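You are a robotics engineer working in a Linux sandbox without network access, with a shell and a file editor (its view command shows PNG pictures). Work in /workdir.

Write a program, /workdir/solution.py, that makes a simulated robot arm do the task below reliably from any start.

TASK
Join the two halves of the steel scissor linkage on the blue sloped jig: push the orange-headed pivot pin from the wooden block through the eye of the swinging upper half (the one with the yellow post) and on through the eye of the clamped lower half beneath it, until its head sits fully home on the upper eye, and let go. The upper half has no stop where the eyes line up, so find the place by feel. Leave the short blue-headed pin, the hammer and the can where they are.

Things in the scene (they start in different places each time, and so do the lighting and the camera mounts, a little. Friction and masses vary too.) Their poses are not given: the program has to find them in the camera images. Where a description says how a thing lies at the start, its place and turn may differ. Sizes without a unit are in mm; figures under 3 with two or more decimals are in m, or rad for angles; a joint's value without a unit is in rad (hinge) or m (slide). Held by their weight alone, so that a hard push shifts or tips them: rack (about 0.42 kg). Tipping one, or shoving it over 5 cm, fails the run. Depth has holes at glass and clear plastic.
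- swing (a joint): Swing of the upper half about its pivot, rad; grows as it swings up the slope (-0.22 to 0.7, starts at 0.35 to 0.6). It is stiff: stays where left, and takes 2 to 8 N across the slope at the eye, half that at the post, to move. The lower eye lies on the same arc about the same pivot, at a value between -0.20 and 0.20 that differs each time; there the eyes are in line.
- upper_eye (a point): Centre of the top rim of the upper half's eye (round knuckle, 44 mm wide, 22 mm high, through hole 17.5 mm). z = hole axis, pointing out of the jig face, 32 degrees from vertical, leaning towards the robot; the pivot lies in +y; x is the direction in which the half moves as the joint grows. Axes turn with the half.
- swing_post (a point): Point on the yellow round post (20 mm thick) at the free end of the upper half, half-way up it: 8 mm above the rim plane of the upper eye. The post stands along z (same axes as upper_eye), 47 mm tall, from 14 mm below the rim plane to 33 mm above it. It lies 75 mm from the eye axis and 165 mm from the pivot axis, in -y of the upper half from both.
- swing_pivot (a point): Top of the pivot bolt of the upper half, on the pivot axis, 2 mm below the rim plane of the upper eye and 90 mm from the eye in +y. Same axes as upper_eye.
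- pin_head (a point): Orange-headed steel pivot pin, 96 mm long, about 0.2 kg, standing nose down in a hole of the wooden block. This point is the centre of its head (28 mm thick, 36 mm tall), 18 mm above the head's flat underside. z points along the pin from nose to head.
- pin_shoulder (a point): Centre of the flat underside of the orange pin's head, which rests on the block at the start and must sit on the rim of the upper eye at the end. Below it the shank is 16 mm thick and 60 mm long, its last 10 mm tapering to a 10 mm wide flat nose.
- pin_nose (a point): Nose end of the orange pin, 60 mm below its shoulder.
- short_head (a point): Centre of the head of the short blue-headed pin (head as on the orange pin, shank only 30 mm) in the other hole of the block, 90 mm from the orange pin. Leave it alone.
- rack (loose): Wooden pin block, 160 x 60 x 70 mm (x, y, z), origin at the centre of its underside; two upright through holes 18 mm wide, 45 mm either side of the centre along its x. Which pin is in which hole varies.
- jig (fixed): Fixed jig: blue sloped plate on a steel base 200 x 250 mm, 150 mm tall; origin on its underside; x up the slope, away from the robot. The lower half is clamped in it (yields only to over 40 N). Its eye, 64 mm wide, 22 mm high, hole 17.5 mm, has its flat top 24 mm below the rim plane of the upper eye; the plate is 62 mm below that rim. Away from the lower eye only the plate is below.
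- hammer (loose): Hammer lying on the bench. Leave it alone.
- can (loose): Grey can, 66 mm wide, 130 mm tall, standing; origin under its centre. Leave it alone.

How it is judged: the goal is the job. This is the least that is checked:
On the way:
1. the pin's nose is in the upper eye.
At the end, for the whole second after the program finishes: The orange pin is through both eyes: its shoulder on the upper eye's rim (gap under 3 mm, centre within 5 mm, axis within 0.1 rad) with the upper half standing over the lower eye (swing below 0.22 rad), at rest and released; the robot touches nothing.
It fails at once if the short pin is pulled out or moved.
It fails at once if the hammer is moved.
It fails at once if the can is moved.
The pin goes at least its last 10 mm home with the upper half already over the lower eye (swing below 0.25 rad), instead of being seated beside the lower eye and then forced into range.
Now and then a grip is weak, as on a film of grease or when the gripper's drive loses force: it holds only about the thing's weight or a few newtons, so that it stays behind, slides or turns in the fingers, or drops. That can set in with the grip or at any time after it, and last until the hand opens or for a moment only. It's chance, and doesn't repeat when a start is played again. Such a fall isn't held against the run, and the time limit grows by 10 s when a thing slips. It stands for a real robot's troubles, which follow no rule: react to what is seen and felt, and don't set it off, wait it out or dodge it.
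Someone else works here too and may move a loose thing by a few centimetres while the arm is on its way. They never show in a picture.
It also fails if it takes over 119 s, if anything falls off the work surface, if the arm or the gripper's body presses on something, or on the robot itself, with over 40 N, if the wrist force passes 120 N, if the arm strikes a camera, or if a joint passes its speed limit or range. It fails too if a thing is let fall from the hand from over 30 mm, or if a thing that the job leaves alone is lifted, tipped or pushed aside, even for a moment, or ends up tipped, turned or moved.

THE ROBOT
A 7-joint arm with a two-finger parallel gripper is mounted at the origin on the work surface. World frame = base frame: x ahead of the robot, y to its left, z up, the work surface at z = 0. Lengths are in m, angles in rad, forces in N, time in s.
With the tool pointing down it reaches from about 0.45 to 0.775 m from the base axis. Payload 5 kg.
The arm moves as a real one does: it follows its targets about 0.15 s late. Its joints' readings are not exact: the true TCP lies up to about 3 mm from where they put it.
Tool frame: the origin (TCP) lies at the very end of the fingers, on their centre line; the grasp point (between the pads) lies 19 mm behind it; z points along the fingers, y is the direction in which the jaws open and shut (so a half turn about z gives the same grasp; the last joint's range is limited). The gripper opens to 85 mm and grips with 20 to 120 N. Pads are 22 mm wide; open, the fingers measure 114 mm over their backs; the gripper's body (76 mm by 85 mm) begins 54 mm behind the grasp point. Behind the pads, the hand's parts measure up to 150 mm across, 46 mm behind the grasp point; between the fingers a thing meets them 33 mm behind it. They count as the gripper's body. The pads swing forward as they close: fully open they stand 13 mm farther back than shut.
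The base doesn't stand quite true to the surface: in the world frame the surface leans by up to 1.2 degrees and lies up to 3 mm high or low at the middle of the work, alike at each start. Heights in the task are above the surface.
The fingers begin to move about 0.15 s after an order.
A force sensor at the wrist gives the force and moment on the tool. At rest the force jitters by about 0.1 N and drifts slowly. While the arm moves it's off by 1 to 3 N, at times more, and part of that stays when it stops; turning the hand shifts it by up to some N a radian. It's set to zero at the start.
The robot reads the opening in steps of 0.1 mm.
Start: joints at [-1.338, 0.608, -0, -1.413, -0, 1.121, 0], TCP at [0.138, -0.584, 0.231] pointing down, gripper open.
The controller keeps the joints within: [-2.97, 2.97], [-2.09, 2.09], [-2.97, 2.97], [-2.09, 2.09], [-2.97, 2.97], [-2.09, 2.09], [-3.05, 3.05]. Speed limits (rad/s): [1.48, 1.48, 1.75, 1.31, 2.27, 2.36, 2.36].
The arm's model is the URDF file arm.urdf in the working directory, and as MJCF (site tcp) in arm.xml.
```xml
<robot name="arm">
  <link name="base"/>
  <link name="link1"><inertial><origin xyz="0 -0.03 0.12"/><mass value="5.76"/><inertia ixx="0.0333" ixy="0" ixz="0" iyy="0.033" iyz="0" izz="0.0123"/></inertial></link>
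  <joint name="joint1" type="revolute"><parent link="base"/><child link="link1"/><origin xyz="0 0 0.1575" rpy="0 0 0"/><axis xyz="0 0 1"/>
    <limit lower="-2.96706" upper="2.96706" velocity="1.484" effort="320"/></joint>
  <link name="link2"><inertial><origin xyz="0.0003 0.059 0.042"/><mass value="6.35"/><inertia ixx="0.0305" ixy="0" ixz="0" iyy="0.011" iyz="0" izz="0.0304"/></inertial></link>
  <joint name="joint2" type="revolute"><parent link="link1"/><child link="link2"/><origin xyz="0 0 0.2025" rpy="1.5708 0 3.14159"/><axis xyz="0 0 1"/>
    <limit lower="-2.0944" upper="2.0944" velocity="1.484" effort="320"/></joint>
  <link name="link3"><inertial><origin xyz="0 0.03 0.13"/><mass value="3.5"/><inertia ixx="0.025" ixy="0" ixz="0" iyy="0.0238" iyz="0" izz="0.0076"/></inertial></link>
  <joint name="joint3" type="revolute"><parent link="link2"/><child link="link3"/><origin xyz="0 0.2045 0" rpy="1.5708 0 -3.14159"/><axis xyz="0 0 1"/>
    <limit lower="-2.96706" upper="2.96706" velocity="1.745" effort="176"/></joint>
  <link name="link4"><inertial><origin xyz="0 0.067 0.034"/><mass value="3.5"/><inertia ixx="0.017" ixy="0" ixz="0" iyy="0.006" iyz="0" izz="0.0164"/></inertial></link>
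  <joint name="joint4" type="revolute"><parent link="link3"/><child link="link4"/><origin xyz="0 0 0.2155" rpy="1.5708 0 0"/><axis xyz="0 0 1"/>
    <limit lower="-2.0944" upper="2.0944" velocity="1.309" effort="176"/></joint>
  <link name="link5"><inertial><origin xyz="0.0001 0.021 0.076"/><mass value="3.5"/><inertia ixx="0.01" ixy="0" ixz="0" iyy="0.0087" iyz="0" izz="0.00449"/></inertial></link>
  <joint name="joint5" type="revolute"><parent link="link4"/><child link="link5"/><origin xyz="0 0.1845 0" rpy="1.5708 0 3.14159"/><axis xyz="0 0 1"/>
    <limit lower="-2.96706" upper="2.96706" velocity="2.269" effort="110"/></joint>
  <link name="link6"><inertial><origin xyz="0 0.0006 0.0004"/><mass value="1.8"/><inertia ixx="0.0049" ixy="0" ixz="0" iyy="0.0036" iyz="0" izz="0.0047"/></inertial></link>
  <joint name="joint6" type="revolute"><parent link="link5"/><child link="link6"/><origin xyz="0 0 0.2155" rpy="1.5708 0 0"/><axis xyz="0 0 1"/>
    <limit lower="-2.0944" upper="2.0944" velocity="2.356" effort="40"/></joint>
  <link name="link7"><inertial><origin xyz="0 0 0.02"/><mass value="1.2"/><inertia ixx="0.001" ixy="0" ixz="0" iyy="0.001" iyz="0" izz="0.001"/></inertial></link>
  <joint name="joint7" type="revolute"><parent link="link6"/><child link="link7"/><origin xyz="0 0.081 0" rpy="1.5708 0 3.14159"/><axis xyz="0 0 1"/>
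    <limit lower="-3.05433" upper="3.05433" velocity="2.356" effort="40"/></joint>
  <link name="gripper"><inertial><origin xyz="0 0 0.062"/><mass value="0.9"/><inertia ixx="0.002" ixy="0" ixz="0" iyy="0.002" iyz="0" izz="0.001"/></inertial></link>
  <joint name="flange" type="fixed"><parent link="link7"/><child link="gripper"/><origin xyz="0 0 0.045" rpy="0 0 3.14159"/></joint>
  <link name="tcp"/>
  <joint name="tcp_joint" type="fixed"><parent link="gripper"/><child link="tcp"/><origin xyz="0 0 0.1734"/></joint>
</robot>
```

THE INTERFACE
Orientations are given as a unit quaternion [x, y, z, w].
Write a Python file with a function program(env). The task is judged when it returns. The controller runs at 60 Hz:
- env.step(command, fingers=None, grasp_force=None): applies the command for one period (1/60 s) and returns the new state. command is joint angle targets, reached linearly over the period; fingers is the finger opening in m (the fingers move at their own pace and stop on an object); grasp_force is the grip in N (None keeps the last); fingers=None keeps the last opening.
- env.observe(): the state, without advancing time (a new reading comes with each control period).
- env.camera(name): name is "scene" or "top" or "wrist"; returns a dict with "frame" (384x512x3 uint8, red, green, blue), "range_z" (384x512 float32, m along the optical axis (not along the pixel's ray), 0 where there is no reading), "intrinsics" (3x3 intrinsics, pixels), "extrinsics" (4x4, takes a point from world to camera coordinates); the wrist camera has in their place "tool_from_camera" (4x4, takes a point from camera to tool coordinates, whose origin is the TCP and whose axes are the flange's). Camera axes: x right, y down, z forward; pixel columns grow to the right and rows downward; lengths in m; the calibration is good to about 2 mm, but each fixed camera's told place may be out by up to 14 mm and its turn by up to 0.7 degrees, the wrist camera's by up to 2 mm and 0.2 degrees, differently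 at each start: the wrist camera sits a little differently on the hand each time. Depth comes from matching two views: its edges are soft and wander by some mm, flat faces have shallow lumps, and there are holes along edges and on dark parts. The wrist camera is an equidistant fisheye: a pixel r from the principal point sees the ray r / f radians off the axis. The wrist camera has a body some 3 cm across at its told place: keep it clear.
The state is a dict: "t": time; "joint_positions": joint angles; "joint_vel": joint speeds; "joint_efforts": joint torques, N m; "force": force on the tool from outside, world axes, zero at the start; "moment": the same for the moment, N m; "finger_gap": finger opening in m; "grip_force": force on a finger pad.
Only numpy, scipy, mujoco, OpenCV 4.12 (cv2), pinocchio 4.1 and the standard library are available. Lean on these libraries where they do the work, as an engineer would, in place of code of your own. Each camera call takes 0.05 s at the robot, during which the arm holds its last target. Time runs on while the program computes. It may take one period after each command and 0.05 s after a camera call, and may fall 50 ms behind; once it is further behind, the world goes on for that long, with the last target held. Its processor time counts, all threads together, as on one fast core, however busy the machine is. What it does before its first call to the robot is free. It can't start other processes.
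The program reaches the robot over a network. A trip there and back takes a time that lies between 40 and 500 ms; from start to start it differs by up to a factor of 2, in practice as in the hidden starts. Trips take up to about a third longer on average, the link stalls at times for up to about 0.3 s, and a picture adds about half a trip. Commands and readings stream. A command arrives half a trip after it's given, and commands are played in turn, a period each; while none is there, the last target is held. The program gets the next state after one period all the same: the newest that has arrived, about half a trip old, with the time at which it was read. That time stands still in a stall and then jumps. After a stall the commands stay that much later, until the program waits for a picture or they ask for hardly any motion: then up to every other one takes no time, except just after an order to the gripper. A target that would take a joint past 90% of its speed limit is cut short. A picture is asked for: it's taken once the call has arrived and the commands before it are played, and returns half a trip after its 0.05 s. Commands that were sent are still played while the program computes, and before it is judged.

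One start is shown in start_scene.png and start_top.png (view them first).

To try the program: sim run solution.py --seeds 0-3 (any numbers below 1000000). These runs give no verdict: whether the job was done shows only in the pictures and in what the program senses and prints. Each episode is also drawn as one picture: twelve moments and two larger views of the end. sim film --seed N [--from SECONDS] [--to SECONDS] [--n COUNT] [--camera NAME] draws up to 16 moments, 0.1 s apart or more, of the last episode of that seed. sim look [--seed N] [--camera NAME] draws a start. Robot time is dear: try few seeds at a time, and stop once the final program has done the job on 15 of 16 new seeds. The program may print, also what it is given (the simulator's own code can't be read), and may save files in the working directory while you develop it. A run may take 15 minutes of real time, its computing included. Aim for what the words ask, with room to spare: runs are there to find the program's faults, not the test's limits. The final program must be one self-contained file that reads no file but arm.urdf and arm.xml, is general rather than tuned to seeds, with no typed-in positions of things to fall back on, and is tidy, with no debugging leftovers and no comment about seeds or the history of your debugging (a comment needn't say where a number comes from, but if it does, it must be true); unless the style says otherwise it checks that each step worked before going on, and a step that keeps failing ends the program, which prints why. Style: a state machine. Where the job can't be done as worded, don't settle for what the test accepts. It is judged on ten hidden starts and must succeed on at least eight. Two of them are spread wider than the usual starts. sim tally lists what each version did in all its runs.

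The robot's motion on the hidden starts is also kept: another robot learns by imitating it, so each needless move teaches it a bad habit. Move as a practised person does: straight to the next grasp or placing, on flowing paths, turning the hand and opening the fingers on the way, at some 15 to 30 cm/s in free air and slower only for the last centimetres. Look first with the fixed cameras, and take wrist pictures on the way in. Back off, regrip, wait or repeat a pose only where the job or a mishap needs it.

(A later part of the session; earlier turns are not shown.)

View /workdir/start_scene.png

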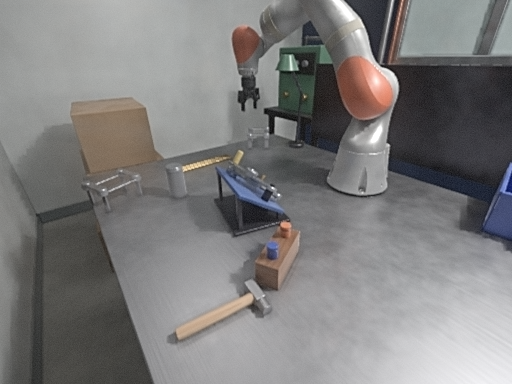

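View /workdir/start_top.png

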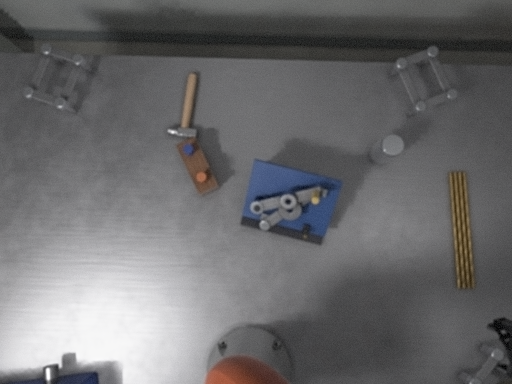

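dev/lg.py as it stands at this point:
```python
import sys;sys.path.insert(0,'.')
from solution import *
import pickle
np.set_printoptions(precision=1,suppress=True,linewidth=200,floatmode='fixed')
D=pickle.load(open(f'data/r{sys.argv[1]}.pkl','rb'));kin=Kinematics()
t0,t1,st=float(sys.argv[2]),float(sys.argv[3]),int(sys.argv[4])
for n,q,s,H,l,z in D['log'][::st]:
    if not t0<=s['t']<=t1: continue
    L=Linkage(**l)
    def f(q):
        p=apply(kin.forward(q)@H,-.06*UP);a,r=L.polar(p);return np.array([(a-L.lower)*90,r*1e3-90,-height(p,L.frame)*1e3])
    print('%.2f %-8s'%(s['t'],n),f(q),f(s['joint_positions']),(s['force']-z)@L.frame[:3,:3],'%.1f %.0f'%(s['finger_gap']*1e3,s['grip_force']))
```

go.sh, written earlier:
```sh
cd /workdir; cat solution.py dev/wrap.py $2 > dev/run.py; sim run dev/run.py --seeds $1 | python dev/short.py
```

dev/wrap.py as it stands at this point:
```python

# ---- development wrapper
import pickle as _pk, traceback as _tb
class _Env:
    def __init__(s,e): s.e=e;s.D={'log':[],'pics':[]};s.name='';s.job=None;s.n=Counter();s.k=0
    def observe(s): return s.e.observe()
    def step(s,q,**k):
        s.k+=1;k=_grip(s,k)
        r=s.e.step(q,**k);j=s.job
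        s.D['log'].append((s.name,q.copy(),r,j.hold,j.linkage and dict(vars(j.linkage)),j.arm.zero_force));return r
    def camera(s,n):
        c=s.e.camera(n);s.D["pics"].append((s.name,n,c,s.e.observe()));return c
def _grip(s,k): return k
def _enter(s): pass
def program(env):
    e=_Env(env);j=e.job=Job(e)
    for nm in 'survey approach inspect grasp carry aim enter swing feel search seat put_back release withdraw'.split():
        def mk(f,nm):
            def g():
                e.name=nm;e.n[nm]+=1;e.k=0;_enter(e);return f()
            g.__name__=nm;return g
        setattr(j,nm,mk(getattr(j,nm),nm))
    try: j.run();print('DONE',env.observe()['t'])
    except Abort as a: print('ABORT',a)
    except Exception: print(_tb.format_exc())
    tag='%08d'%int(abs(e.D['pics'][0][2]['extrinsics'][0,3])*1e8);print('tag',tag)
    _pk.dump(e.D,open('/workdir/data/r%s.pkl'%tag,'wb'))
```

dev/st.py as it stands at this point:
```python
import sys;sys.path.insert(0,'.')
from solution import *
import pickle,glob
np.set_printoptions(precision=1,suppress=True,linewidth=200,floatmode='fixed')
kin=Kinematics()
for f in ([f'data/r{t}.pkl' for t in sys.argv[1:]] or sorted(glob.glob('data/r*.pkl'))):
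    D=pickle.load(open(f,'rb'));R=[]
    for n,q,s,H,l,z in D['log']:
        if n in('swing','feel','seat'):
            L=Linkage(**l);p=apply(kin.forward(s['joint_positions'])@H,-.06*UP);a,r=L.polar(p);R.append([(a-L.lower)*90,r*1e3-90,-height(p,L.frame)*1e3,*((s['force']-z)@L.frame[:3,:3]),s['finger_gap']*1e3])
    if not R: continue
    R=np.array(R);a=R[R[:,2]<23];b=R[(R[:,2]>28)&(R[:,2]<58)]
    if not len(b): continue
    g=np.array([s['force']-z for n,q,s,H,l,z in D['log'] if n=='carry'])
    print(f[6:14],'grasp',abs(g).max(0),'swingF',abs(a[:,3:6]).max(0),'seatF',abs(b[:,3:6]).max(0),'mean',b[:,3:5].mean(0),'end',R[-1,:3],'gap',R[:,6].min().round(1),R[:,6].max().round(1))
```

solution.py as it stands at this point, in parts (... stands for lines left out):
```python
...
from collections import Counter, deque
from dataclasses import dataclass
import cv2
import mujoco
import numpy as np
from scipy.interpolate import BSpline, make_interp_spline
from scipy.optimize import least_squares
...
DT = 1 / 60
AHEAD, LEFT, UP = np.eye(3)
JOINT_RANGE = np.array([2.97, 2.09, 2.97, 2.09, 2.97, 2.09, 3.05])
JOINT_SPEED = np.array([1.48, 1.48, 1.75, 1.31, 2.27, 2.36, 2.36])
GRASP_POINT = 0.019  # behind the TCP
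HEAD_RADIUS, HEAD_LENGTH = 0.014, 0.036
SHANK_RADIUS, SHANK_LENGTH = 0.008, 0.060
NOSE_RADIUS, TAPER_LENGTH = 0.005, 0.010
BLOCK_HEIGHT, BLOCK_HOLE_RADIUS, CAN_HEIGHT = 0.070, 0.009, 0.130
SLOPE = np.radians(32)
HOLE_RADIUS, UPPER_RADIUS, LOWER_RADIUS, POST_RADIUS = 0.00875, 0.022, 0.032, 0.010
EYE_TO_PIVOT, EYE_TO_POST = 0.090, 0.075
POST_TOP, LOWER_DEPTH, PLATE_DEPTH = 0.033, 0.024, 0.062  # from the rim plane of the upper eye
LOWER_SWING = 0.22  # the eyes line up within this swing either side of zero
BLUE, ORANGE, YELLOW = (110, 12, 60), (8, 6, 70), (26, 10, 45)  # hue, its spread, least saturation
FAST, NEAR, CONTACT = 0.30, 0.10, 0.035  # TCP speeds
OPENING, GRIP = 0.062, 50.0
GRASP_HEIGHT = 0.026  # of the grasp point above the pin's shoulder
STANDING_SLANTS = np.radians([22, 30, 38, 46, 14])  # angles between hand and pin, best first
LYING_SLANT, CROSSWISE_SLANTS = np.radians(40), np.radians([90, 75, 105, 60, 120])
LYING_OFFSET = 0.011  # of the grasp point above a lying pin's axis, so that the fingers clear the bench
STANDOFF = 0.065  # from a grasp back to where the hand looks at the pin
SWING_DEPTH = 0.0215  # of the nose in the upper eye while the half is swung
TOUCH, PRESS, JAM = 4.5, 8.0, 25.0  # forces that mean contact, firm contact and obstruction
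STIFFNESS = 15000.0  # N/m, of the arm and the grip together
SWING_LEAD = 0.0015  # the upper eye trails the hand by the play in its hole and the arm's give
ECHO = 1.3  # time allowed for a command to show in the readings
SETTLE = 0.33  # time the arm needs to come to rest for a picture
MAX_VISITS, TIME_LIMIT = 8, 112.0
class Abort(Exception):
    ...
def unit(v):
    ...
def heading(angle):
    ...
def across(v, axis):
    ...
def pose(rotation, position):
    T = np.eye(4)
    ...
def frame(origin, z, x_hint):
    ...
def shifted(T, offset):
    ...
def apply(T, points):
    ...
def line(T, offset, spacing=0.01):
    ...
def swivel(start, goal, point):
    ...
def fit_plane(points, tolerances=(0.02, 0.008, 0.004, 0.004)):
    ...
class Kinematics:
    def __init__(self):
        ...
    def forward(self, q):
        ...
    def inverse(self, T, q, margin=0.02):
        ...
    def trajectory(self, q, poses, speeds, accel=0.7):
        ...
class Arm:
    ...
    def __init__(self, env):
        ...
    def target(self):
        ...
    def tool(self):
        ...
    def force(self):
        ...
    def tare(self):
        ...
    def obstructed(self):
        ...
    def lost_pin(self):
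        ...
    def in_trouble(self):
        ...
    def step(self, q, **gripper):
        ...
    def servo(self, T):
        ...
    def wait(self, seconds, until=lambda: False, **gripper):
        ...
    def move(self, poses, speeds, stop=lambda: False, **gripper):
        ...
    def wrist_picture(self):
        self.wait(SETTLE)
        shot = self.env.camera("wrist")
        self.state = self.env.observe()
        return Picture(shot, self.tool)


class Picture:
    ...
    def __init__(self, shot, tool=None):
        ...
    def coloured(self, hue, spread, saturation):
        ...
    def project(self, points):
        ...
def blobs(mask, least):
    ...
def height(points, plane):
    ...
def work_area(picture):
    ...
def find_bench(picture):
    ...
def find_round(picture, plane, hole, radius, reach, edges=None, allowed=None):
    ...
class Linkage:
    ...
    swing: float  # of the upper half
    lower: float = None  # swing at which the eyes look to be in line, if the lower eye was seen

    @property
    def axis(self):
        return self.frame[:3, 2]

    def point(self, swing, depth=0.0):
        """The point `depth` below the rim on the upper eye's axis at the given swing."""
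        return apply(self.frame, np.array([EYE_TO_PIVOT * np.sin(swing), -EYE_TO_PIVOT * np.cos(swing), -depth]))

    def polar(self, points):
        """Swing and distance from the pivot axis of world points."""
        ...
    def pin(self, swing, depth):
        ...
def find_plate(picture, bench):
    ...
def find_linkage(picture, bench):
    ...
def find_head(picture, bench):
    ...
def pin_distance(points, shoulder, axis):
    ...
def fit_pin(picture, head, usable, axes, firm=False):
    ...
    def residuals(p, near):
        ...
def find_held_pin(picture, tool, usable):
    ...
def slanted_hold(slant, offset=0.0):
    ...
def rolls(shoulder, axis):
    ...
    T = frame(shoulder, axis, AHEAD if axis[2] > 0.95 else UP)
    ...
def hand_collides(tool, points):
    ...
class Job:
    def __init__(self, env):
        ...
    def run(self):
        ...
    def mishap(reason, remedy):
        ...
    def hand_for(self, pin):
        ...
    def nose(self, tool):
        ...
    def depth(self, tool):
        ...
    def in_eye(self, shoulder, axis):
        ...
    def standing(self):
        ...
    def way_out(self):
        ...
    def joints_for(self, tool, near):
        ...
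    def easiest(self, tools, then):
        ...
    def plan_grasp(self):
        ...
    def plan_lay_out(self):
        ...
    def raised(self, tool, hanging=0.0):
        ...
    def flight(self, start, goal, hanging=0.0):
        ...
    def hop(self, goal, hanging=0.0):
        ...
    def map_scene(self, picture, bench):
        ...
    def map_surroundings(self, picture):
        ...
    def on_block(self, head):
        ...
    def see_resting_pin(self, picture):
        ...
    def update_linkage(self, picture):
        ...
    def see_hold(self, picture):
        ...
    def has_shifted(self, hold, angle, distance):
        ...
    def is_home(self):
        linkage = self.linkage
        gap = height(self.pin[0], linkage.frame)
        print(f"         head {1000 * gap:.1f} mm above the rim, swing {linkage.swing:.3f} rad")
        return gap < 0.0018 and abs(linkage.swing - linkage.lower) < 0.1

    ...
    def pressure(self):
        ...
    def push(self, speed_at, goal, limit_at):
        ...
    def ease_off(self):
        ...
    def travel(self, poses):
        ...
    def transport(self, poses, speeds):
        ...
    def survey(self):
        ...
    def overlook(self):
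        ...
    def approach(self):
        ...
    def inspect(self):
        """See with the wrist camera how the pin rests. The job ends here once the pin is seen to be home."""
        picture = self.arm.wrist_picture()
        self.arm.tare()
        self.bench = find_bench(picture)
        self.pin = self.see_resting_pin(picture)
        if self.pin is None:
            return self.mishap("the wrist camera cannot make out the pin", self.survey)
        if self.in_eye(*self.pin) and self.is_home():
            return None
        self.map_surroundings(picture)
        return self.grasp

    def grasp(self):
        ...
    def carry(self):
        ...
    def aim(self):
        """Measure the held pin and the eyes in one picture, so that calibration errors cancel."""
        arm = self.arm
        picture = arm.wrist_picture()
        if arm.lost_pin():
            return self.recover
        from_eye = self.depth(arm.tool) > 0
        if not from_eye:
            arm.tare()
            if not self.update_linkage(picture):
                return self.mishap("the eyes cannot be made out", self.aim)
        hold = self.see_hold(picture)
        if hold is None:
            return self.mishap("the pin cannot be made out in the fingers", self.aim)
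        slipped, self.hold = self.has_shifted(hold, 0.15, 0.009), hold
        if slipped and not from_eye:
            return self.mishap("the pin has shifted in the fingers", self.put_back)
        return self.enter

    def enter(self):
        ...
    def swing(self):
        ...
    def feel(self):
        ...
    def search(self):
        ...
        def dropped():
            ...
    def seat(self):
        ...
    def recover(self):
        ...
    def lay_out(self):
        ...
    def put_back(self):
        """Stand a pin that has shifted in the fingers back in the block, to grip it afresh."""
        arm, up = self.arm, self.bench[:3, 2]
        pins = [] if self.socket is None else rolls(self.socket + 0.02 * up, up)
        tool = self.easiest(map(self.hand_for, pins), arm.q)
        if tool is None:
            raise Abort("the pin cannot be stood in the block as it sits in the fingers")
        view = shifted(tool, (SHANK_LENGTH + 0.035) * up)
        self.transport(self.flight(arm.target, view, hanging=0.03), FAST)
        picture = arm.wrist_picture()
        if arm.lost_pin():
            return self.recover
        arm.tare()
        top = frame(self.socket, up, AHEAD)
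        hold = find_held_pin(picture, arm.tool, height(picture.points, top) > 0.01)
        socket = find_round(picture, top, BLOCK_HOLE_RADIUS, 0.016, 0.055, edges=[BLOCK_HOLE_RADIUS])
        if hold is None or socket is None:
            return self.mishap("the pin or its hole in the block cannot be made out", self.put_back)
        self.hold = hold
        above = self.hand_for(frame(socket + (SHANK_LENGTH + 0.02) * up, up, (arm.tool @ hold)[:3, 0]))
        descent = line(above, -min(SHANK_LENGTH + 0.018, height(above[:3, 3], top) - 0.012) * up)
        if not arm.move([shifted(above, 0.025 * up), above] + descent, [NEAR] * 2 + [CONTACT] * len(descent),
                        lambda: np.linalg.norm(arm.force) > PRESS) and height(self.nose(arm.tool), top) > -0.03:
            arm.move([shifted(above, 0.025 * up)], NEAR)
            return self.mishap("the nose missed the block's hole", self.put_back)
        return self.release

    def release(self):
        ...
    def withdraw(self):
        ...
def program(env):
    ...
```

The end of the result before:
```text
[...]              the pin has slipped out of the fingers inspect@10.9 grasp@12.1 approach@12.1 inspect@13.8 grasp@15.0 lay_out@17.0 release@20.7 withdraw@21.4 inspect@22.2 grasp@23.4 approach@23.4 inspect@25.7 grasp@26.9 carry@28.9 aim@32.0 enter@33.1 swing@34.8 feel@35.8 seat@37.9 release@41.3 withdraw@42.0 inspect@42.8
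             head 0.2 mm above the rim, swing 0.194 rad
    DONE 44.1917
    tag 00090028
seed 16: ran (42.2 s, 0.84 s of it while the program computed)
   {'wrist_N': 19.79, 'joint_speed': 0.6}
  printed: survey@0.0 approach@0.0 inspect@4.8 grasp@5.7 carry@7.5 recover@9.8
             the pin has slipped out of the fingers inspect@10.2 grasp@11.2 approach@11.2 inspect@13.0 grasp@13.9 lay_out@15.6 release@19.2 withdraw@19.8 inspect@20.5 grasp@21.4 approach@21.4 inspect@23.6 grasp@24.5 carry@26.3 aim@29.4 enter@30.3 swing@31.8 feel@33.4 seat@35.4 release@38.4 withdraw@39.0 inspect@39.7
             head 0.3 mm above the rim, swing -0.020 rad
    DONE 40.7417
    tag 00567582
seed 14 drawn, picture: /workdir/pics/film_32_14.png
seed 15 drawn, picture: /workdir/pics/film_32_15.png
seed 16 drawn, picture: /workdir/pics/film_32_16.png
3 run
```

```bash
cd /workdir; sed -i 's/put_back release/put_back lay_out recover release/' dev/wrap.py
cat > dev/f_shift.py <<'E'
def _grip(s,k):
    if s.name=='aim' and s.n['aim']==1:
        if s.k==1: return dict(fingers=.0285)
        if s.k==5: return dict(fingers=0.)
    return k
E
cat > dev/f_swing.py <<'E'
def _grip(s,k):
    if s.name=='swing' and s.n['swing']==1 and s.k==8: return dict(fingers=.04)
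    return k
E
cat > dev/f_low.py <<'E'
def _enter(s):
    if s.name=='swing' and s.n['swing']==1:
        e=.075 if s.job.linkage.lower<0 else -.075;print('true',s.job.linkage.lower,e);s.job.linkage.lower+=e
E
bash dev/go.sh 17-18 dev/f_shift.py; bash dev/go.sh 5 dev/f_swing.py; bash dev/go.sh 19 dev/f_swing.py;  bash dev/go.sh 8-9 dev/f_low.py
```

View /workdir/pics/film_32_15.png

```text
seed 17: ran (36.98 s, 0.58 s of it while the program computed)
   {'wrist_N': 30.44, 'joint_speed': 0.39}
  printed: survey@0.0 approach@0.0 inspect@4.8 grasp@5.9 carry@7.8 aim@9.9
             the pin has shifted in the fingers put_back@10.9 release@16.6 withdraw@17.3 inspect@18.0 grasp@19.1 carry@21.1 aim@23.3 enter@24.3 swing@25.8 feel@27.5 seat@29.5 release@32.9 withdraw@33.6 inspect@34.3
             head -0.1 mm above the rim, swing -0.021 rad
    DONE 35.45
    tag 00882043
seed 18: ran (38.33 s, 0.6 s of it while the program computed)
   {'wrist_N': 29.54, 'joint_speed': 0.36}
  printed: survey@0.0 approach@0.0 inspect@4.9 grasp@6.0 carry@7.9 aim@10.2
             the pin has shifted in the fingers put_back@11.3 release@17.0 withdraw@17.8 inspect@18.5 grasp@19.6 carry@21.6 aim@23.9 enter@24.9 swing@26.5 feel@28.2 seat@30.3 release@34.2 withdraw@34.8 inspect@35.6
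             head -0.1 mm above the rim, swing -0.163 rad
    DONE 36.7917
    tag 00180175
seed 17 drawn, picture: /workdir/pics/film_34_17.png
seed 18 drawn, picture: /workdir/pics/film_34_18.png
2 run

seed 5: ran (31.37 s, 0.45 s of it while the program computed)
   {'wrist_N': 27.68, 'joint_speed': 0.31}
  printed: survey@0.0 approach@0.0 inspect@5.3 grasp@6.3 carry@8.2 aim@11.4 enter@12.4 swing@13.9
             the upper half did not follow the hand release@15.4 withdraw@15.4 inspect@16.2
             head 29.9 mm above the rim, swing 0.571 rad grasp@17.2 aim@18.9 enter@20.0 swing@20.6 feel@22.7 seat@24.7 release@27.4 withdraw@28.0 inspect@28.8
             head 0.4 mm above the rim, swing -0.153 rad
    DONE 29.8417
    tag 00730592
seed 5 drawn, picture: /workdir/pics/film_35_5.png
1 run

seed 19: ran (33.11 s, 0.49 s of it while the program computed)
   {'wrist_N': 38.25, 'joint_speed': 0.54}
  printed: survey@0.0 approach@0.0 inspect@5.3 grasp@6.5 carry@8.5 aim@11.2 enter@12.4 swing@14.2
             the upper half did not follow the hand release@15.9 withdraw@15.9 inspect@16.6
             head 29.4 mm above the rim, swing 0.535 rad grasp@17.9 aim@19.8 enter@21.0 swing@21.5 feel@23.2 seat@25.3 release@28.8 withdraw@29.6 inspect@30.3
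             head 0.0 mm above the rim, swing -0.022 rad
    DONE 31.5333
    tag 01364167
seed 19 drawn, picture: /workdir/pics/film_36_19.png
1 run

seed 8: ran (32.52 s, 0.46 s of it while the program computed)
   {'wrist_N': 25.26, 'joint_speed': 0.5}
  printed: survey@0.0 approach@0.0 inspect@5.0 grasp@6.0 carry@7.7 aim@10.8 enter@11.8 swing@13.3
    true -0.01939286264242431 0.075 feel@14.5
             the nose stands on the lower eye's face search@15.5
             the pin gives way in the fingers release@17.9 withdraw@18.4 inspect@19.2
             head 35.4 mm above the rim, swing 0.070 rad grasp@20.1 aim@22.0 enter@22.9 swing@23.5 feel@23.9 seat@25.9 release@28.8 withdraw@29.3 inspect@30.0
             head 0.4 mm above the rim, swing -0.028 rad
    DONE 31.05
    tag 04485279
seed 9: ran (33.27 s, 0.47 s of it while the program computed)
   {'wrist_N': 31.49, 'joint_speed': 0.37}
  printed: survey@0.0 approach@0.0 inspect@5.0 grasp@6.1 carry@8.0 aim@10.3 enter@11.3 swing@13.0
    true 0.047080380041063526 -0.075 feel@14.3
             the nose stands on the lower eye's face search@15.7
             the pin gives way in the fingers release@18.1 withdraw@18.8 inspect@19.6
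             head 34.4 mm above the rim, swing -0.011 rad grasp@20.6 aim@22.6 enter@23.6 swing@24.2 feel@24.7 seat@26.9 release@29.2 withdraw@29.9 inspect@30.6
             head -0.2 mm above the rim, swing 0.045 rad
    DONE 31.7333
    tag 00682293
seed 8 drawn, picture: /workdir/pics/film_38_8.png
seed 9 drawn, picture: /workdir/pics/film_38_9.png
2 run
```

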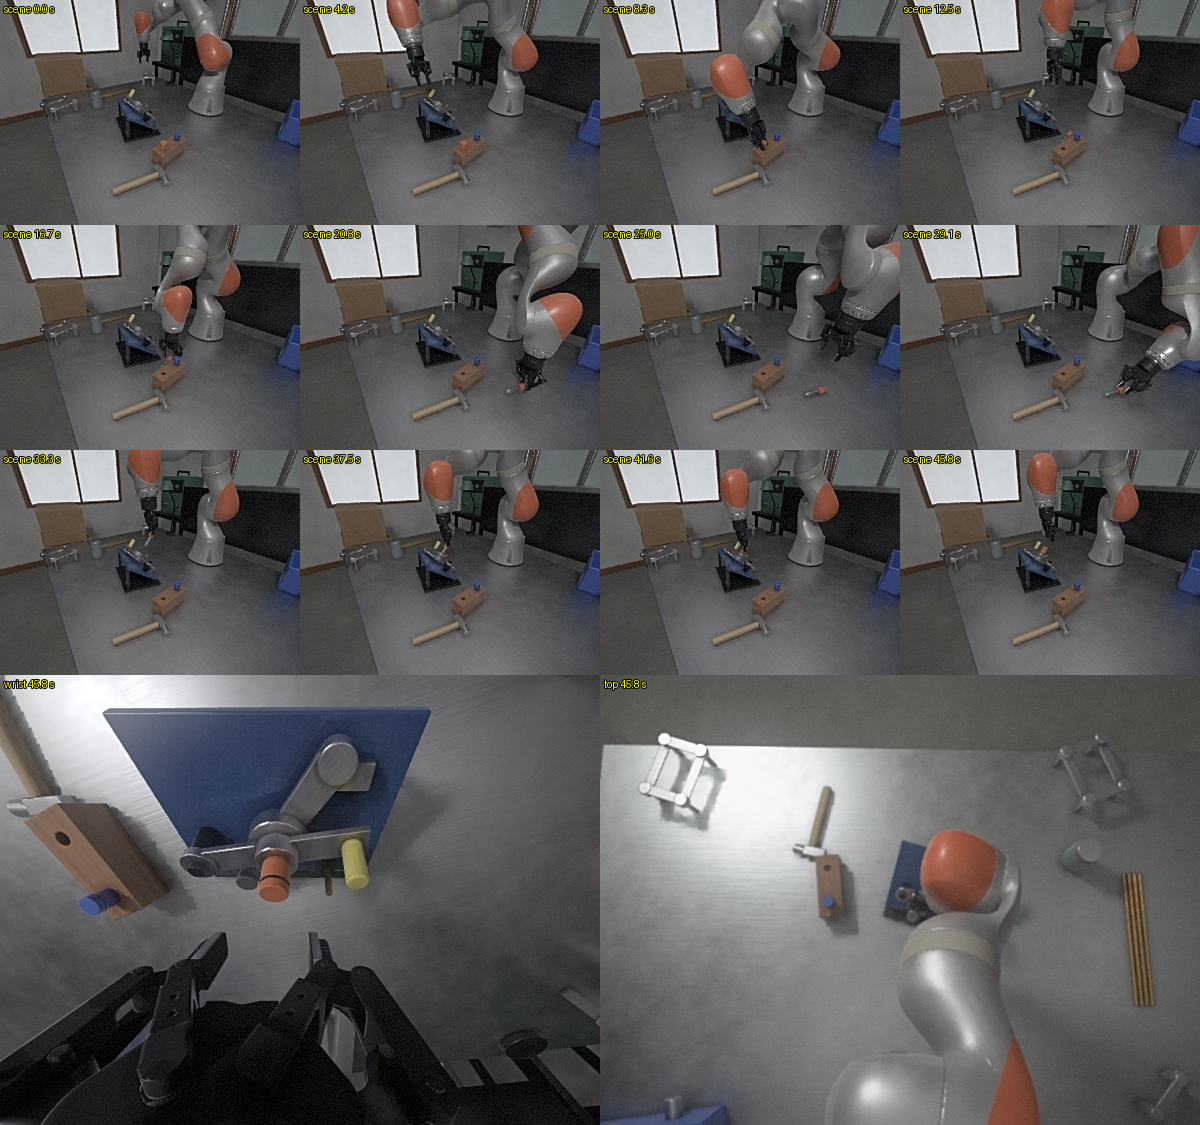

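```bash
cd /workdir; python dev/lg.py 04485279 14.9 18 7; python dev/lg.py 00682293 14.9 18 7; python dev/lg.py 01364167 26.5 29.7 7; python dev/lg.py 02279795 29 32.7 9
```

```text
15.02 feel     [-1.5 -0.0 24.3] [-1.0 -0.1 21.7] [2.1 0.8 1.5] 26.7 49
15.13 feel     [-1.5 -0.0 24.5] [-1.2 -0.0 22.1] [2.2 0.8 1.4] 26.7 49
15.23 feel     [-1.5 -0.0 24.8] [-1.3 -0.1 22.8] [1.9 0.8 1.6] 26.7 49
15.34 feel     [-1.5 -0.0 25.0] [-1.3 -0.0 23.5] [2.0 1.2 1.6] 26.7 49
15.48 feel     [-1.5 -0.0 25.2] [-1.4 -0.0 24.1] [2.1 1.2 7.3] 26.7 50
15.59 search   [-1.5 -0.0 24.1] [-1.4 -0.0 24.3] [ 1.8  1.6 13.3] 26.7 50
15.71 search   [-1.5 -0.0 24.1] [-1.5 -0.0 24.5] [ 2.0  1.6 18.3] 26.7 51
15.82 search   [-1.5 -0.0 24.1] [-1.5 -0.0 24.6] [ 1.8  1.8 22.9] 26.7 51
16.52 search   [-1.5 -0.0 23.7] [-1.4  0.0 24.0] [1.5 0.3 4.2] 26.7 50
16.62 search   [-1.5 -0.0 23.3] [-1.4 -0.0 24.0] [1.6 0.3 4.2] 26.7 50
16.70 search   [-1.5 -0.0 23.3] [-1.4  0.0 24.0] [1.6 0.4 4.1] 26.7 50
16.87 search   [-1.5 -0.0 23.3] [-1.4  0.0 24.0] [1.6 0.3 3.4] 26.7 50
16.97 search   [-1.5 -0.0 23.3] [-1.4 -0.0 23.8] [ 1.6  0.6 -1.0] 26.7 49
17.05 search   [-1.5 -0.0 23.3] [-1.4 -0.0 23.6] [ 1.7  0.4 -0.7] 26.7 49
17.21 search   [-1.5 -0.0 23.3] [-1.4 -0.0 23.4] [ 1.5  0.4 -0.8] 26.7 49
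17.32 search   [-1.5 -0.0 23.3] [-1.4 -0.0 23.4] [ 1.6  0.3 -0.9] 26.7 49
17.45 search   [-1.5 -0.0 23.3] [-1.4 -0.0 23.4] [ 1.6  0.3 -0.9] 26.7 49
17.56 search   [-1.5 -0.0 23.3] [-1.4 -0.0 23.4] [ 1.6  0.3 -0.9] 26.7 49
17.60 search   [-1.5 -0.0 23.3] [-1.4 -0.0 23.4] [ 1.5  0.3 -1.0] 26.7 49
17.80 search   [-1.5 -0.0 23.3] [-1.4 -0.0 23.4] [ 1.5  0.3 -1.0] 26.7 49
17.91 search   [-1.5 -0.0 23.3] [-1.4 -0.0 23.4] [ 1.5  0.2 -0.9] 26.7 49
14.92 feel     [-1.5  0.0 24.5] [-0.5 -0.1 21.6] [2.4 1.2 0.8] 26.5 50
15.02 feel     [-1.5  0.0 24.7] [-1.1 -0.1 22.1] [2.5 0.7 1.1] 26.5 50
15.16 feel     [-1.5  0.0 24.9] [-1.3  0.0 23.1] [ 2.4 -0.1  1.1] 26.5 50
15.26 feel     [-1.5  0.0 25.2] [-1.3 -0.0 23.7] [ 2.1 -0.0  1.0] 26.5 50
15.38 feel     [-1.5  0.0 25.4] [-1.3 -0.0 24.2] [ 2.0 -0.1  0.9] 26.5 50
15.50 feel     [-1.5  0.0 25.6] [-1.3 -0.0 24.5] [2.1 0.1 2.0] 26.5 50
15.62 feel     [-1.5  0.0 25.9] [-1.4 -0.0 24.7] [2.5 0.0 5.3] 26.5 50
15.72 search   [-1.5  0.0 24.7] [-1.4 -0.0 24.8] [ 2.7 -0.0  8.1] 26.7 50
15.85 search   [-1.5  0.0 24.7] [-1.5 -0.0 25.0] [ 3.1 -0.0 12.3] 26.7 51
15.91 search   [-1.5  0.0 24.7] [-1.5 -0.0 25.1] [ 3.2 -0.0 13.9] 26.7 51
16.75 search   [-1.5  0.0 24.6] [-1.4 -0.1 24.7] [1.8 0.6 3.8] 26.5 50
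16.85 search   [-1.5  0.0 24.5] [-1.4 -0.1 24.7] [1.9 0.5 3.7] 26.5 50
16.93 search   [-1.5  0.0 24.5] [-1.4 -0.1 24.7] [1.9 0.5 3.6] 26.5 50
17.09 search   [-1.5  0.0 24.5] [-1.4 -0.0 24.7] [1.9 0.5 3.7] 26.5 50
17.23 search   [-1.5  0.0 24.5] [-1.4 -0.0 24.7] [1.8 0.5 3.3] 26.5 50
17.35 search   [-1.5  0.0 24.5] [-1.4 -0.1 24.6] [1.6 0.3 2.4] 26.5 50
17.47 search   [-1.5  0.0 24.5] [-1.4 -0.0 24.6] [1.8 0.4 1.9] 26.5 50
17.57 search   [-1.5  0.0 24.5] [-1.4 -0.1 24.5] [1.6 0.4 1.7] 26.5 50
17.69 search   [-1.5  0.0 24.5] [-1.4 -0.1 24.5] [1.7 0.5 1.7] 26.5 50
17.77 search   [-1.5  0.0 24.5] [-1.4 -0.1 24.5] [1.8 0.5 1.7] 26.5 50
17.89 search   [-1.5  0.0 24.5] [-1.4 -0.1 24.6] [1.7 0.5 1.7] 26.5 50
26.59 seat     [-1.5  0.0 52.9] [-1.3 -0.1 34.4] [ 1.1  0.3 -0.2] 26.5 50
26.73 seat     [-1.5  0.0 55.9] [-1.3 -0.1 37.6] [ 1.8  0.8 -0.3] 26.5 50
26.82 seat     [-1.5  0.0 57.8] [-1.3 -0.1 39.9] [ 1.2  1.3 -0.3] 26.5 50
26.96 seat     [-1.5  0.0 58.8] [-1.4 -0.1 43.4] [ 1.1  1.1 -0.6] 26.5 50
27.07 seat     [-1.5  0.0 59.3] [-1.4 -0.1 46.4] [ 1.2  1.0 -0.9] 26.5 50
27.17 seat     [-1.5  0.0 59.5] [-1.4 -0.1 48.6] [0.9 0.9 0.0] 26.5 50
27.23 seat     [-1.5  0.0 59.6] [-1.3 -0.1 50.1] [ 1.4  0.7 -0.3] 26.5 50
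27.43 seat     [-1.5  0.0 59.8] [-1.4 -0.1 55.0] [ 0.8  1.4 -0.8] 26.5 50
27.50 seat     [-1.5  0.0 59.9] [-1.4 -0.1 56.5] [ 0.9  1.1 -0.8] 26.5 50
27.60 seat     [-1.5  0.0 60.1] [-1.4 -0.1 57.9] [ 1.0  0.8 -0.7] 26.5 50
27.76 seat     [-1.5  0.0 60.2] [-1.4 -0.1 59.0] [ 0.9  0.8 -0.4] 26.5 50
27.89 seat     [-1.5  0.0 60.3] [-1.4 -0.1 59.4] [ 1.0  0.9 -0.4] 26.5 50
28.00 seat     [-1.5  0.0 60.5] [-1.4 -0.1 59.6] [ 1.0  1.1 -0.4] 26.5 50
28.07 seat     [-1.5  0.0 60.6] [-1.4 -0.1 59.7] [ 1.0  1.1 -0.3] 26.5 50
28.24 seat     [-1.5  0.0 60.8] [-1.4 -0.1 59.9] [ 0.8  1.0 -0.6] 26.5 50
28.36 seat     [-1.5  0.0 60.9] [-1.4 -0.1 60.1] [ 1.0  0.9 -0.4] 26.5 50
28.46 seat     [-1.5  0.0 61.0] [-1.4 -0.1 60.2] [ 1.0  1.0 -0.3] 26.5 50
28.58 seat     [-1.5  0.0 61.2] [-1.4 -0.1 60.3] [1.0 1.0 0.4] 26.5 50
28.65 seat     [-1.5  0.0 61.3] [-1.4 -0.1 60.4] [1.1 1.0 2.7] 26.5 50
28.82 seat     [-1.5  0.0 60.9] [-1.5 -0.1 60.5] [ 1.5  0.8 13.8] 26.7 51
28.93 release  [-1.5  0.0 60.4] [-1.5 -0.1 60.6] [ 1.6  1.1 19.2] 26.7 51
29.03 release  [-1.5  0.0 60.4] [-1.6 -0.1 60.6] [ 1.7  1.0 24.1] 26.7 52
29.13 release  [-1.5  0.0 60.4] [-1.6 -0.1 60.6] [ 1.9  0.9 28.0] 26.7 52
29.28 release  [-1.5  0.0 60.4] [-1.7 -0.1 60.7] [ 2.0  1.0 35.9] 26.7 53
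29.39 release  [-1.5  0.0 60.4] [-1.7 -0.1 60.7] [ 2.0  0.9 36.2] 26.7 53
29.52 release  [-1.5  0.0 60.4] [-1.7 -0.1 60.5] [-0.2  0.7 -1.2] 28.0 1
29.64 withdraw [-1.5  0.0 59.9] [-1.5 -0.0 60.5] [0.2 0.1 0.2] 44.8 0
29.09 seat     [-1.5  0.0 48.6] [-1.3 -0.0 33.1] [ 1.3 -0.4  1.6] 26.2 50
29.26 seat     [-1.5  0.0 52.3] [-1.5 -0.0 37.0] [ 1.1 -0.7  1.7] 26.2 50
29.38 seat     [-1.5  0.0 56.0] [-1.5  0.0 40.1] [ 0.3 -0.1  1.4] 26.2 50
29.52 seat     [-1.5  0.0 58.3] [-1.5  0.0 43.4] [ 1.0 -0.1  1.6] 26.2 50
29.69 seat     [-1.5  0.0 59.1] [-1.5  0.0 47.8] [0.7 0.4 1.7] 26.2 50
29.86 seat     [-1.5  0.0 59.5] [-1.5  0.0 51.9] [ 1.1 -0.2  2.2] 26.2 50
30.02 seat     [-1.5  0.0 59.7] [-1.5  0.0 55.4] [ 0.5 -0.1  1.5] 26.2 50
30.14 seat     [-1.5  0.0 59.8] [-1.5  0.0 57.4] [1.0 0.0 1.4] 26.2 50
30.32 seat     [-1.5  0.0 60.0] [-1.5  0.0 58.9] [ 0.9 -0.4  1.5] 26.2 50
30.46 seat     [-1.5  0.0 60.2] [-1.5  0.0 59.4] [ 1.0 -0.4  1.6] 26.2 50
30.61 seat     [-1.5  0.0 60.4] [-1.5  0.0 59.7] [ 1.1 -0.4  1.5] 26.2 50
30.69 seat     [-1.5  0.0 60.6] [-1.5  0.0 59.8] [ 1.1 -0.3  1.5] 26.2 50
30.90 seat     [-1.5  0.0 60.7] [-1.5  0.0 60.0] [ 1.1 -0.2  1.6] 26.2 50
31.07 seat     [-1.5  0.0 60.9] [-1.5  0.0 60.2] [ 1.1 -0.3  1.6] 26.2 50
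31.21 seat     [-1.5  0.0 61.1] [-1.5  0.0 60.4] [ 1.1 -0.2  1.7] 26.2 50
31.36 seat     [-1.5  0.0 61.3] [-1.5  0.0 60.6] [ 1.0 -0.3  1.5] 26.2 50
31.48 seat     [-1.5  0.0 61.5] [-1.5  0.0 60.7] [ 1.1 -0.3  1.7] 26.2 50
31.66 seat     [-1.5  0.0 61.6] [-1.5  0.0 60.9] [ 1.1 -0.2  1.6] 26.2 50
31.81 seat     [-1.5  0.0 61.8] [-1.5 -0.0 61.1] [ 1.4 -0.1  3.9] 26.2 50
31.96 seat     [-1.5  0.0 62.0] [-1.6  0.0 61.1] [ 2.2 -0.0  8.2] 26.2 50
32.06 release  [-1.5  0.0 61.1] [-1.6  0.0 61.2] [ 2.3  0.1 10.7] 26.2 50
32.22 release  [-1.5  0.0 61.1] [-1.7 -0.0 61.2] [ 2.7  0.2 14.6] 26.2 50
32.40 release  [-1.5  0.0 61.1] [-1.8 -0.0 61.3] [ 3.1  0.5 20.7] 26.2 51
32.56 release  [-1.5  0.0 61.1] [-1.9 -0.0 61.3] [ 2.4  0.5 20.0] 26.2 51
```

```bash
cd /workdir; python - <<'E'
exec(open('dev/ed.py').read())
r('''        self.state = self.env.observe()
        return Picture''','''        self.state = self.env.observe()
        self.filtered_force = np.array(self.state["force"])
        return Picture''')
r('''            if not self.update_linkage(picture):
''','''            if not self.update_linkage(picture):
                self.transport([shifted(arm.target, 0.015 * self.linkage.axis)], NEAR)
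''')
r('''self.put_back)
        return self.enter''','''self.put_back)
        return self.seat if self.linkage.in_line() and self.depth(arm.tool) > LOWER_DEPTH + TAPER_LENGTH else self.enter''')
r("gap < 0.0018 and abs(linkage.swing - linkage.lower) < 0.1","gap < 0.0018 and linkage.in_line()")
r('''    def point(self, swing''','''    def in_line(self):
        return self.lower is not None and abs(self.swing - self.lower) < 0.15

    def point(self, swing''')
r('''        self.pin = self.see_resting_pin(picture)
        if self.pin is None:''','''        self.pin = self.see_resting_pin(picture)
        if self.pin is None:''')
E
cat > dev/t2.py <<'E'
import sys;sys.path.insert(0,'.')
from solution import *
import pickle,glob,time
np.set_printoptions(precision=3,suppress=True,linewidth=200)
kin=Kinematics()
for f in sorted(glob.glob('data/r*.pkl')):
    D=pickle.load(open(f,'rb'));p=D['pics'];a=[x for x in p if x[0]=='aim']
    if not a: continue
    T=Picture(p[0][2]);b=find_bench(T);l=find_linkage(T,b);h=find_head(T,b).mean(0)
    W=Picture(p[1][2],kin.forward(p[1][3]['joint_positions']));hh=find_head(W,b);h2=hh.mean(0)
    A=Picture(a[0][2],kin.forward(a[0][3]['joint_positions']));l2=find_linkage(A,b)
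    def hs(P,c,r): m=P.valid&(np.linalg.norm(P.points-c,axis=-1)<r);return np.percentile(P.hsv[m][:,:2],[10,50,90],axis=0).T.astype(int).ravel()
    post=lambda l: l.frame[:3,3]+(l.point(l.swing)-l.frame[:3,3])*165/90+.033*l.axis
    print(f[6:14],h,l.point(0),'%.2f'%np.arctan2(-l.axis[1],-l.axis[0]),'moved',((h2-h)-(l2.frame-l.frame)[:3,3])[:2],hs(T,h,.013),hs(W,h2,.018),hs(T,post(l),.012),hs(A,post(l2),.012))
class Env:
    def __init__(s): s.q=np.array([-1.338,.608,0,-1.413,0,1.121,0]);s.Q=[]
    def observe(s): return dict(t=0,joint_positions=s.q,force=np.zeros(3),finger_gap=.027,grip_force=50)
    def step(s,q,**k): s.q=q;s.Q.append(q);return s.observe()
j0=Job(Env());j0.map_scene(T,b);rng=np.random.default_rng(0);bad=0;sl=Counter()
for i in range(150):
    e=Env();j=Job(e);j.bench=b;j.jig_shape=j0.jig_shape
    yaw=rng.uniform(-.45,.45);eye=np.array([rng.uniform(.45,.68),rng.uniform(-.24,.04),.138]);F=frame(eye,np.cos(SLOPE)*UP-np.sin(SLOPE)*heading(yaw),UP);F[:3,3]+=.09*F[:3,1]
    j.linkage=Linkage(F,rng.uniform(.35,.6),rng.uniform(-.2,.2));pin=np.array([rng.uniform(.27,.7),rng.uniform(max(.15,eye[1]+.21),.46),.07]);j.pin=pin,UP
    try:
        j.approach();n=j.grasp();assert n==j.carry;j.carry();k=len(e.Q);j.enter();j.swing();j.arm.move([j.hand_for(j.linkage.pin(j.linkage.lower,.063))],.1)
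        sl[round(np.degrees(np.arccos(-j.hold[2,2])))]+=1
        O=apply(F,j.jig_shape);hit=[m for m in range(0,k,5) if hand_collides(shifted(kin.forward(e.Q[m]),-.015*UP),O)];v=(abs(np.diff(e.Q,axis=0))*60/JOINT_SPEED).max()
        if hit or v>.7: print('near',pin,eye,yaw,hit,v)
    except Abort as a: print(pin,np.hypot(*pin[:2]).round(3),eye,round(yaw,2),len(e.Q),a)
print(sl)
E
OMP_NUM_THREADS=1 python dev/t2.py;  bash dev/go.sh 8-9 dev/f_low.py
```

```text
00014291 [0.581 0.297 0.098] [ 0.569 -0.059  0.139] -0.26 moved [-0.003 -0.002] [  9   9   9 118 127 133] [  5   7   8  96 113 128] [23 23 24 80 89 95] [ 22  23  23  89 109 115]
00090028 [0.586 0.198 0.098] [ 0.483 -0.083  0.138] -0.26 moved [ 0.004 -0.006] [ 8  8  8 86 89 97] [  7   8   9 106 131 138] [27 27 28 87 88 93] [ 26  27  27  86 107 112]
00180175 [0.419 0.289 0.098] [0.617 0.013 0.139] 0.02 moved [ 0.008 -0.   ] [ 10  10  11 121 125 130] [  9  10  10 114 134 143] [27 27 27 71 90 97] [ 25  25  25  97 117 124]
00567582 [0.54  0.289 0.097] [ 0.418 -0.065  0.138] -0.12 moved [ 0.001 -0.005] [  9   9  10 114 119 128] [  8   9   9  93 125 136] [ 27  27  28  91  95 100] [ 26  26  27  82 101 106]
00584961 [0.491 0.43  0.095] [ 0.46  -0.149  0.139] -0.28 moved [ 0.001 -0.   ] [  9   9  10 106 113 134] [  8   8   9 115 140 169] [29 29 29 81 90 97] [ 27  28  28  80 106 111]
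00633055 [0.463 0.463 0.099] [ 0.507 -0.034  0.14 ] -0.13 moved [ 0. -0.] [10 10 11 84 90 95] [  9  10  10 105 137 152] [24 24 25 84 92 97] [ 23  23  24  90 115 121]
00682293 [0.542 0.3   0.098] [ 0.49  -0.03   0.137] -0.27 moved [-0.003 -0.003] [ 10  10  11 116 121 127] [  9  10  10 101 132 140] [ 21  22  22  97 102 105] [ 21  21  21  93 115 120]
00730592 [0.523 0.395 0.097] [ 0.601 -0.181  0.141] -0.15 moved [-0.001 -0.003] [  9   9   9 112 119 127] [  8   9   9 115 137 150] [ 23  23  24  83  92 101] [ 22  22  22 101 121 126]
00882043 [0.44  0.277 0.098] [ 0.508 -0.017  0.138] -0.08 moved [-0.001 -0.004] [  8   9   9 105 109 116] [  7   8   9 111 123 150] [24 24 25 77 88 95] [ 23  23  24  82 110 115]
01062107 [0.399 0.321 0.093] [ 0.534 -0.095  0.14 ] 0.03 moved [0.007 0.004] [ 10  10  11 116 119 125] [  9  10  10 117 135 143] [ 22  22  23  90 102 105] [ 21  21  21  95 120 126]
01204564 [0.624 0.266 0.1  ] [0.563 0.006 0.138] -0.19 moved [-0.004 -0.004] [ 11  11  11 112 121 127] [ 10  10  11 128 144 154] [27 27 27 76 90 96] [ 26  26  27  89 109 116]
01207087 [0.531 0.244 0.098] [ 0.46  -0.005  0.138] -0.15 moved [ 0.    -0.008] [ 11  11  11 117 123 131] [  9  10  11  46 112 158] [24 25 25 75 88 99] [ 25  25  25  86 110 114]
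01317985 [0.638 0.276 0.1  ] [ 0.5   -0.043  0.138] -0.12 moved [ 0.    -0.006] [ 11  11  11 127 131 138] [  8   9  10  32 123 162] [26 26 27 86 94 99] [ 25  25  26  91 112 116]
01364167 [0.653 0.294 0.1  ] [ 0.537 -0.119  0.139] -0.25 moved [-0.001 -0.004] [  9   9   9 107 111 115] [  6   7   9  36  82 123] [ 21  21  22  86  97 102] [ 21  21  21  92 115 119]
01519358 [0.383 0.209 0.097] [ 0.522 -0.127  0.139] 0.28 moved [0.008 0.004] [ 10  10  10 120 123 129] [  9   9  10 114 131 135] [28 28 29 79 90 99] [ 26  26  27  78  98 103]
02279795 [0.635 0.303 0.099] [ 0.516 -0.099  0.137] -0.26 moved [ 0.001 -0.002] [  9   9  10  98 107 117] [  8   9   9 106 118 129] [ 23  23  23  84  93 100] [ 22  22  23  95 117 121]
02628450 [0.612 0.317 0.1  ] [ 0.552 -0.005  0.139] -0.24 moved [-0. -0.] [ 10  11  11 122 126 135] [  9  10  10  99 119 158] [ 23  23  23  90  98 101] [ 23  23  23  94 113 118]
03239862 [0.581 0.231 0.1  ] [ 0.488 -0.194  0.138] -0.21 moved [ 0.002 -0.003] [  9   9   9 114 117 122] [  8   9   9 126 137 159] [29 29 29 78 88 94] [ 27  28  29  73 105 111]
03270741 [0.393 0.364 0.092] [0.66  0.021 0.142] -0.22 moved [0.007 0.005] [ 11  11  11 116 120 125] [  9  10  10 111 124 168] [24 24 24 65 75 80] [ 23  23  24  78 114 119]
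04485279 [0.49  0.336 0.094] [ 0.542 -0.222  0.141] -0.03 moved [0.002 0.004] [ 11  11  11 115 122 129] [ 10  10  11 114 134 143] [27 27 28 78 92 96] [ 26  26  27  88 109 115]
near [0.452 0.219 0.07 ] [0.49  0.002 0.138] 0.20668990178694963 [285, 290, 295, 300, 305, 310] 0.583683781666432
near [0.661 0.218 0.07 ] [ 0.587 -0.002  0.138] 0.0473503594691585 [305, 310, 315, 320, 325, 330] 0.6003097305711094
Counter({22: 126, 30: 17, 38: 7})
seed 8: ran (26.98 s, 0.36 s of it while the program computed)
   {'wrist_N': 20.98, 'joint_speed': 0.39}
  printed: survey@0.0 approach@0.0 inspect@5.0 grasp@6.0 carry@7.7 aim@10.8 enter@11.8 swing@13.3
    true -0.019793442959555842 0.075 feel@14.5
             the nose stands on the lower eye's face search@15.5 feel@19.2 seat@20.6 release@23.2 withdraw@23.8 inspect@24.5
             head 0.7 mm above the rim, swing -0.025 rad
    DONE 25.5167
    tag 04485279
seed 9: ran (33.07 s, 0.38 s of it while the program computed)
   {'wrist_N': 25.23, 'joint_speed': 0.37}
  printed: survey@0.0 approach@0.0 inspect@5.0 grasp@6.1 carry@8.0 aim@10.3 enter@11.3 swing@13.0
    true 0.046996771924464505 -0.075 feel@14.3
             the nose stands on the lower eye's face search@15.7 feel@24.2 seat@25.4 release@29.0 withdraw@29.6 inspect@30.4
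             head 0.1 mm above the rim, swing 0.016 rad
    DONE 31.5417
    tag 00682293
seed 8 drawn, picture: /workdir/pics/film_40_8.png
seed 9 drawn, picture: /workdir/pics/film_40_9.png
2 run
```

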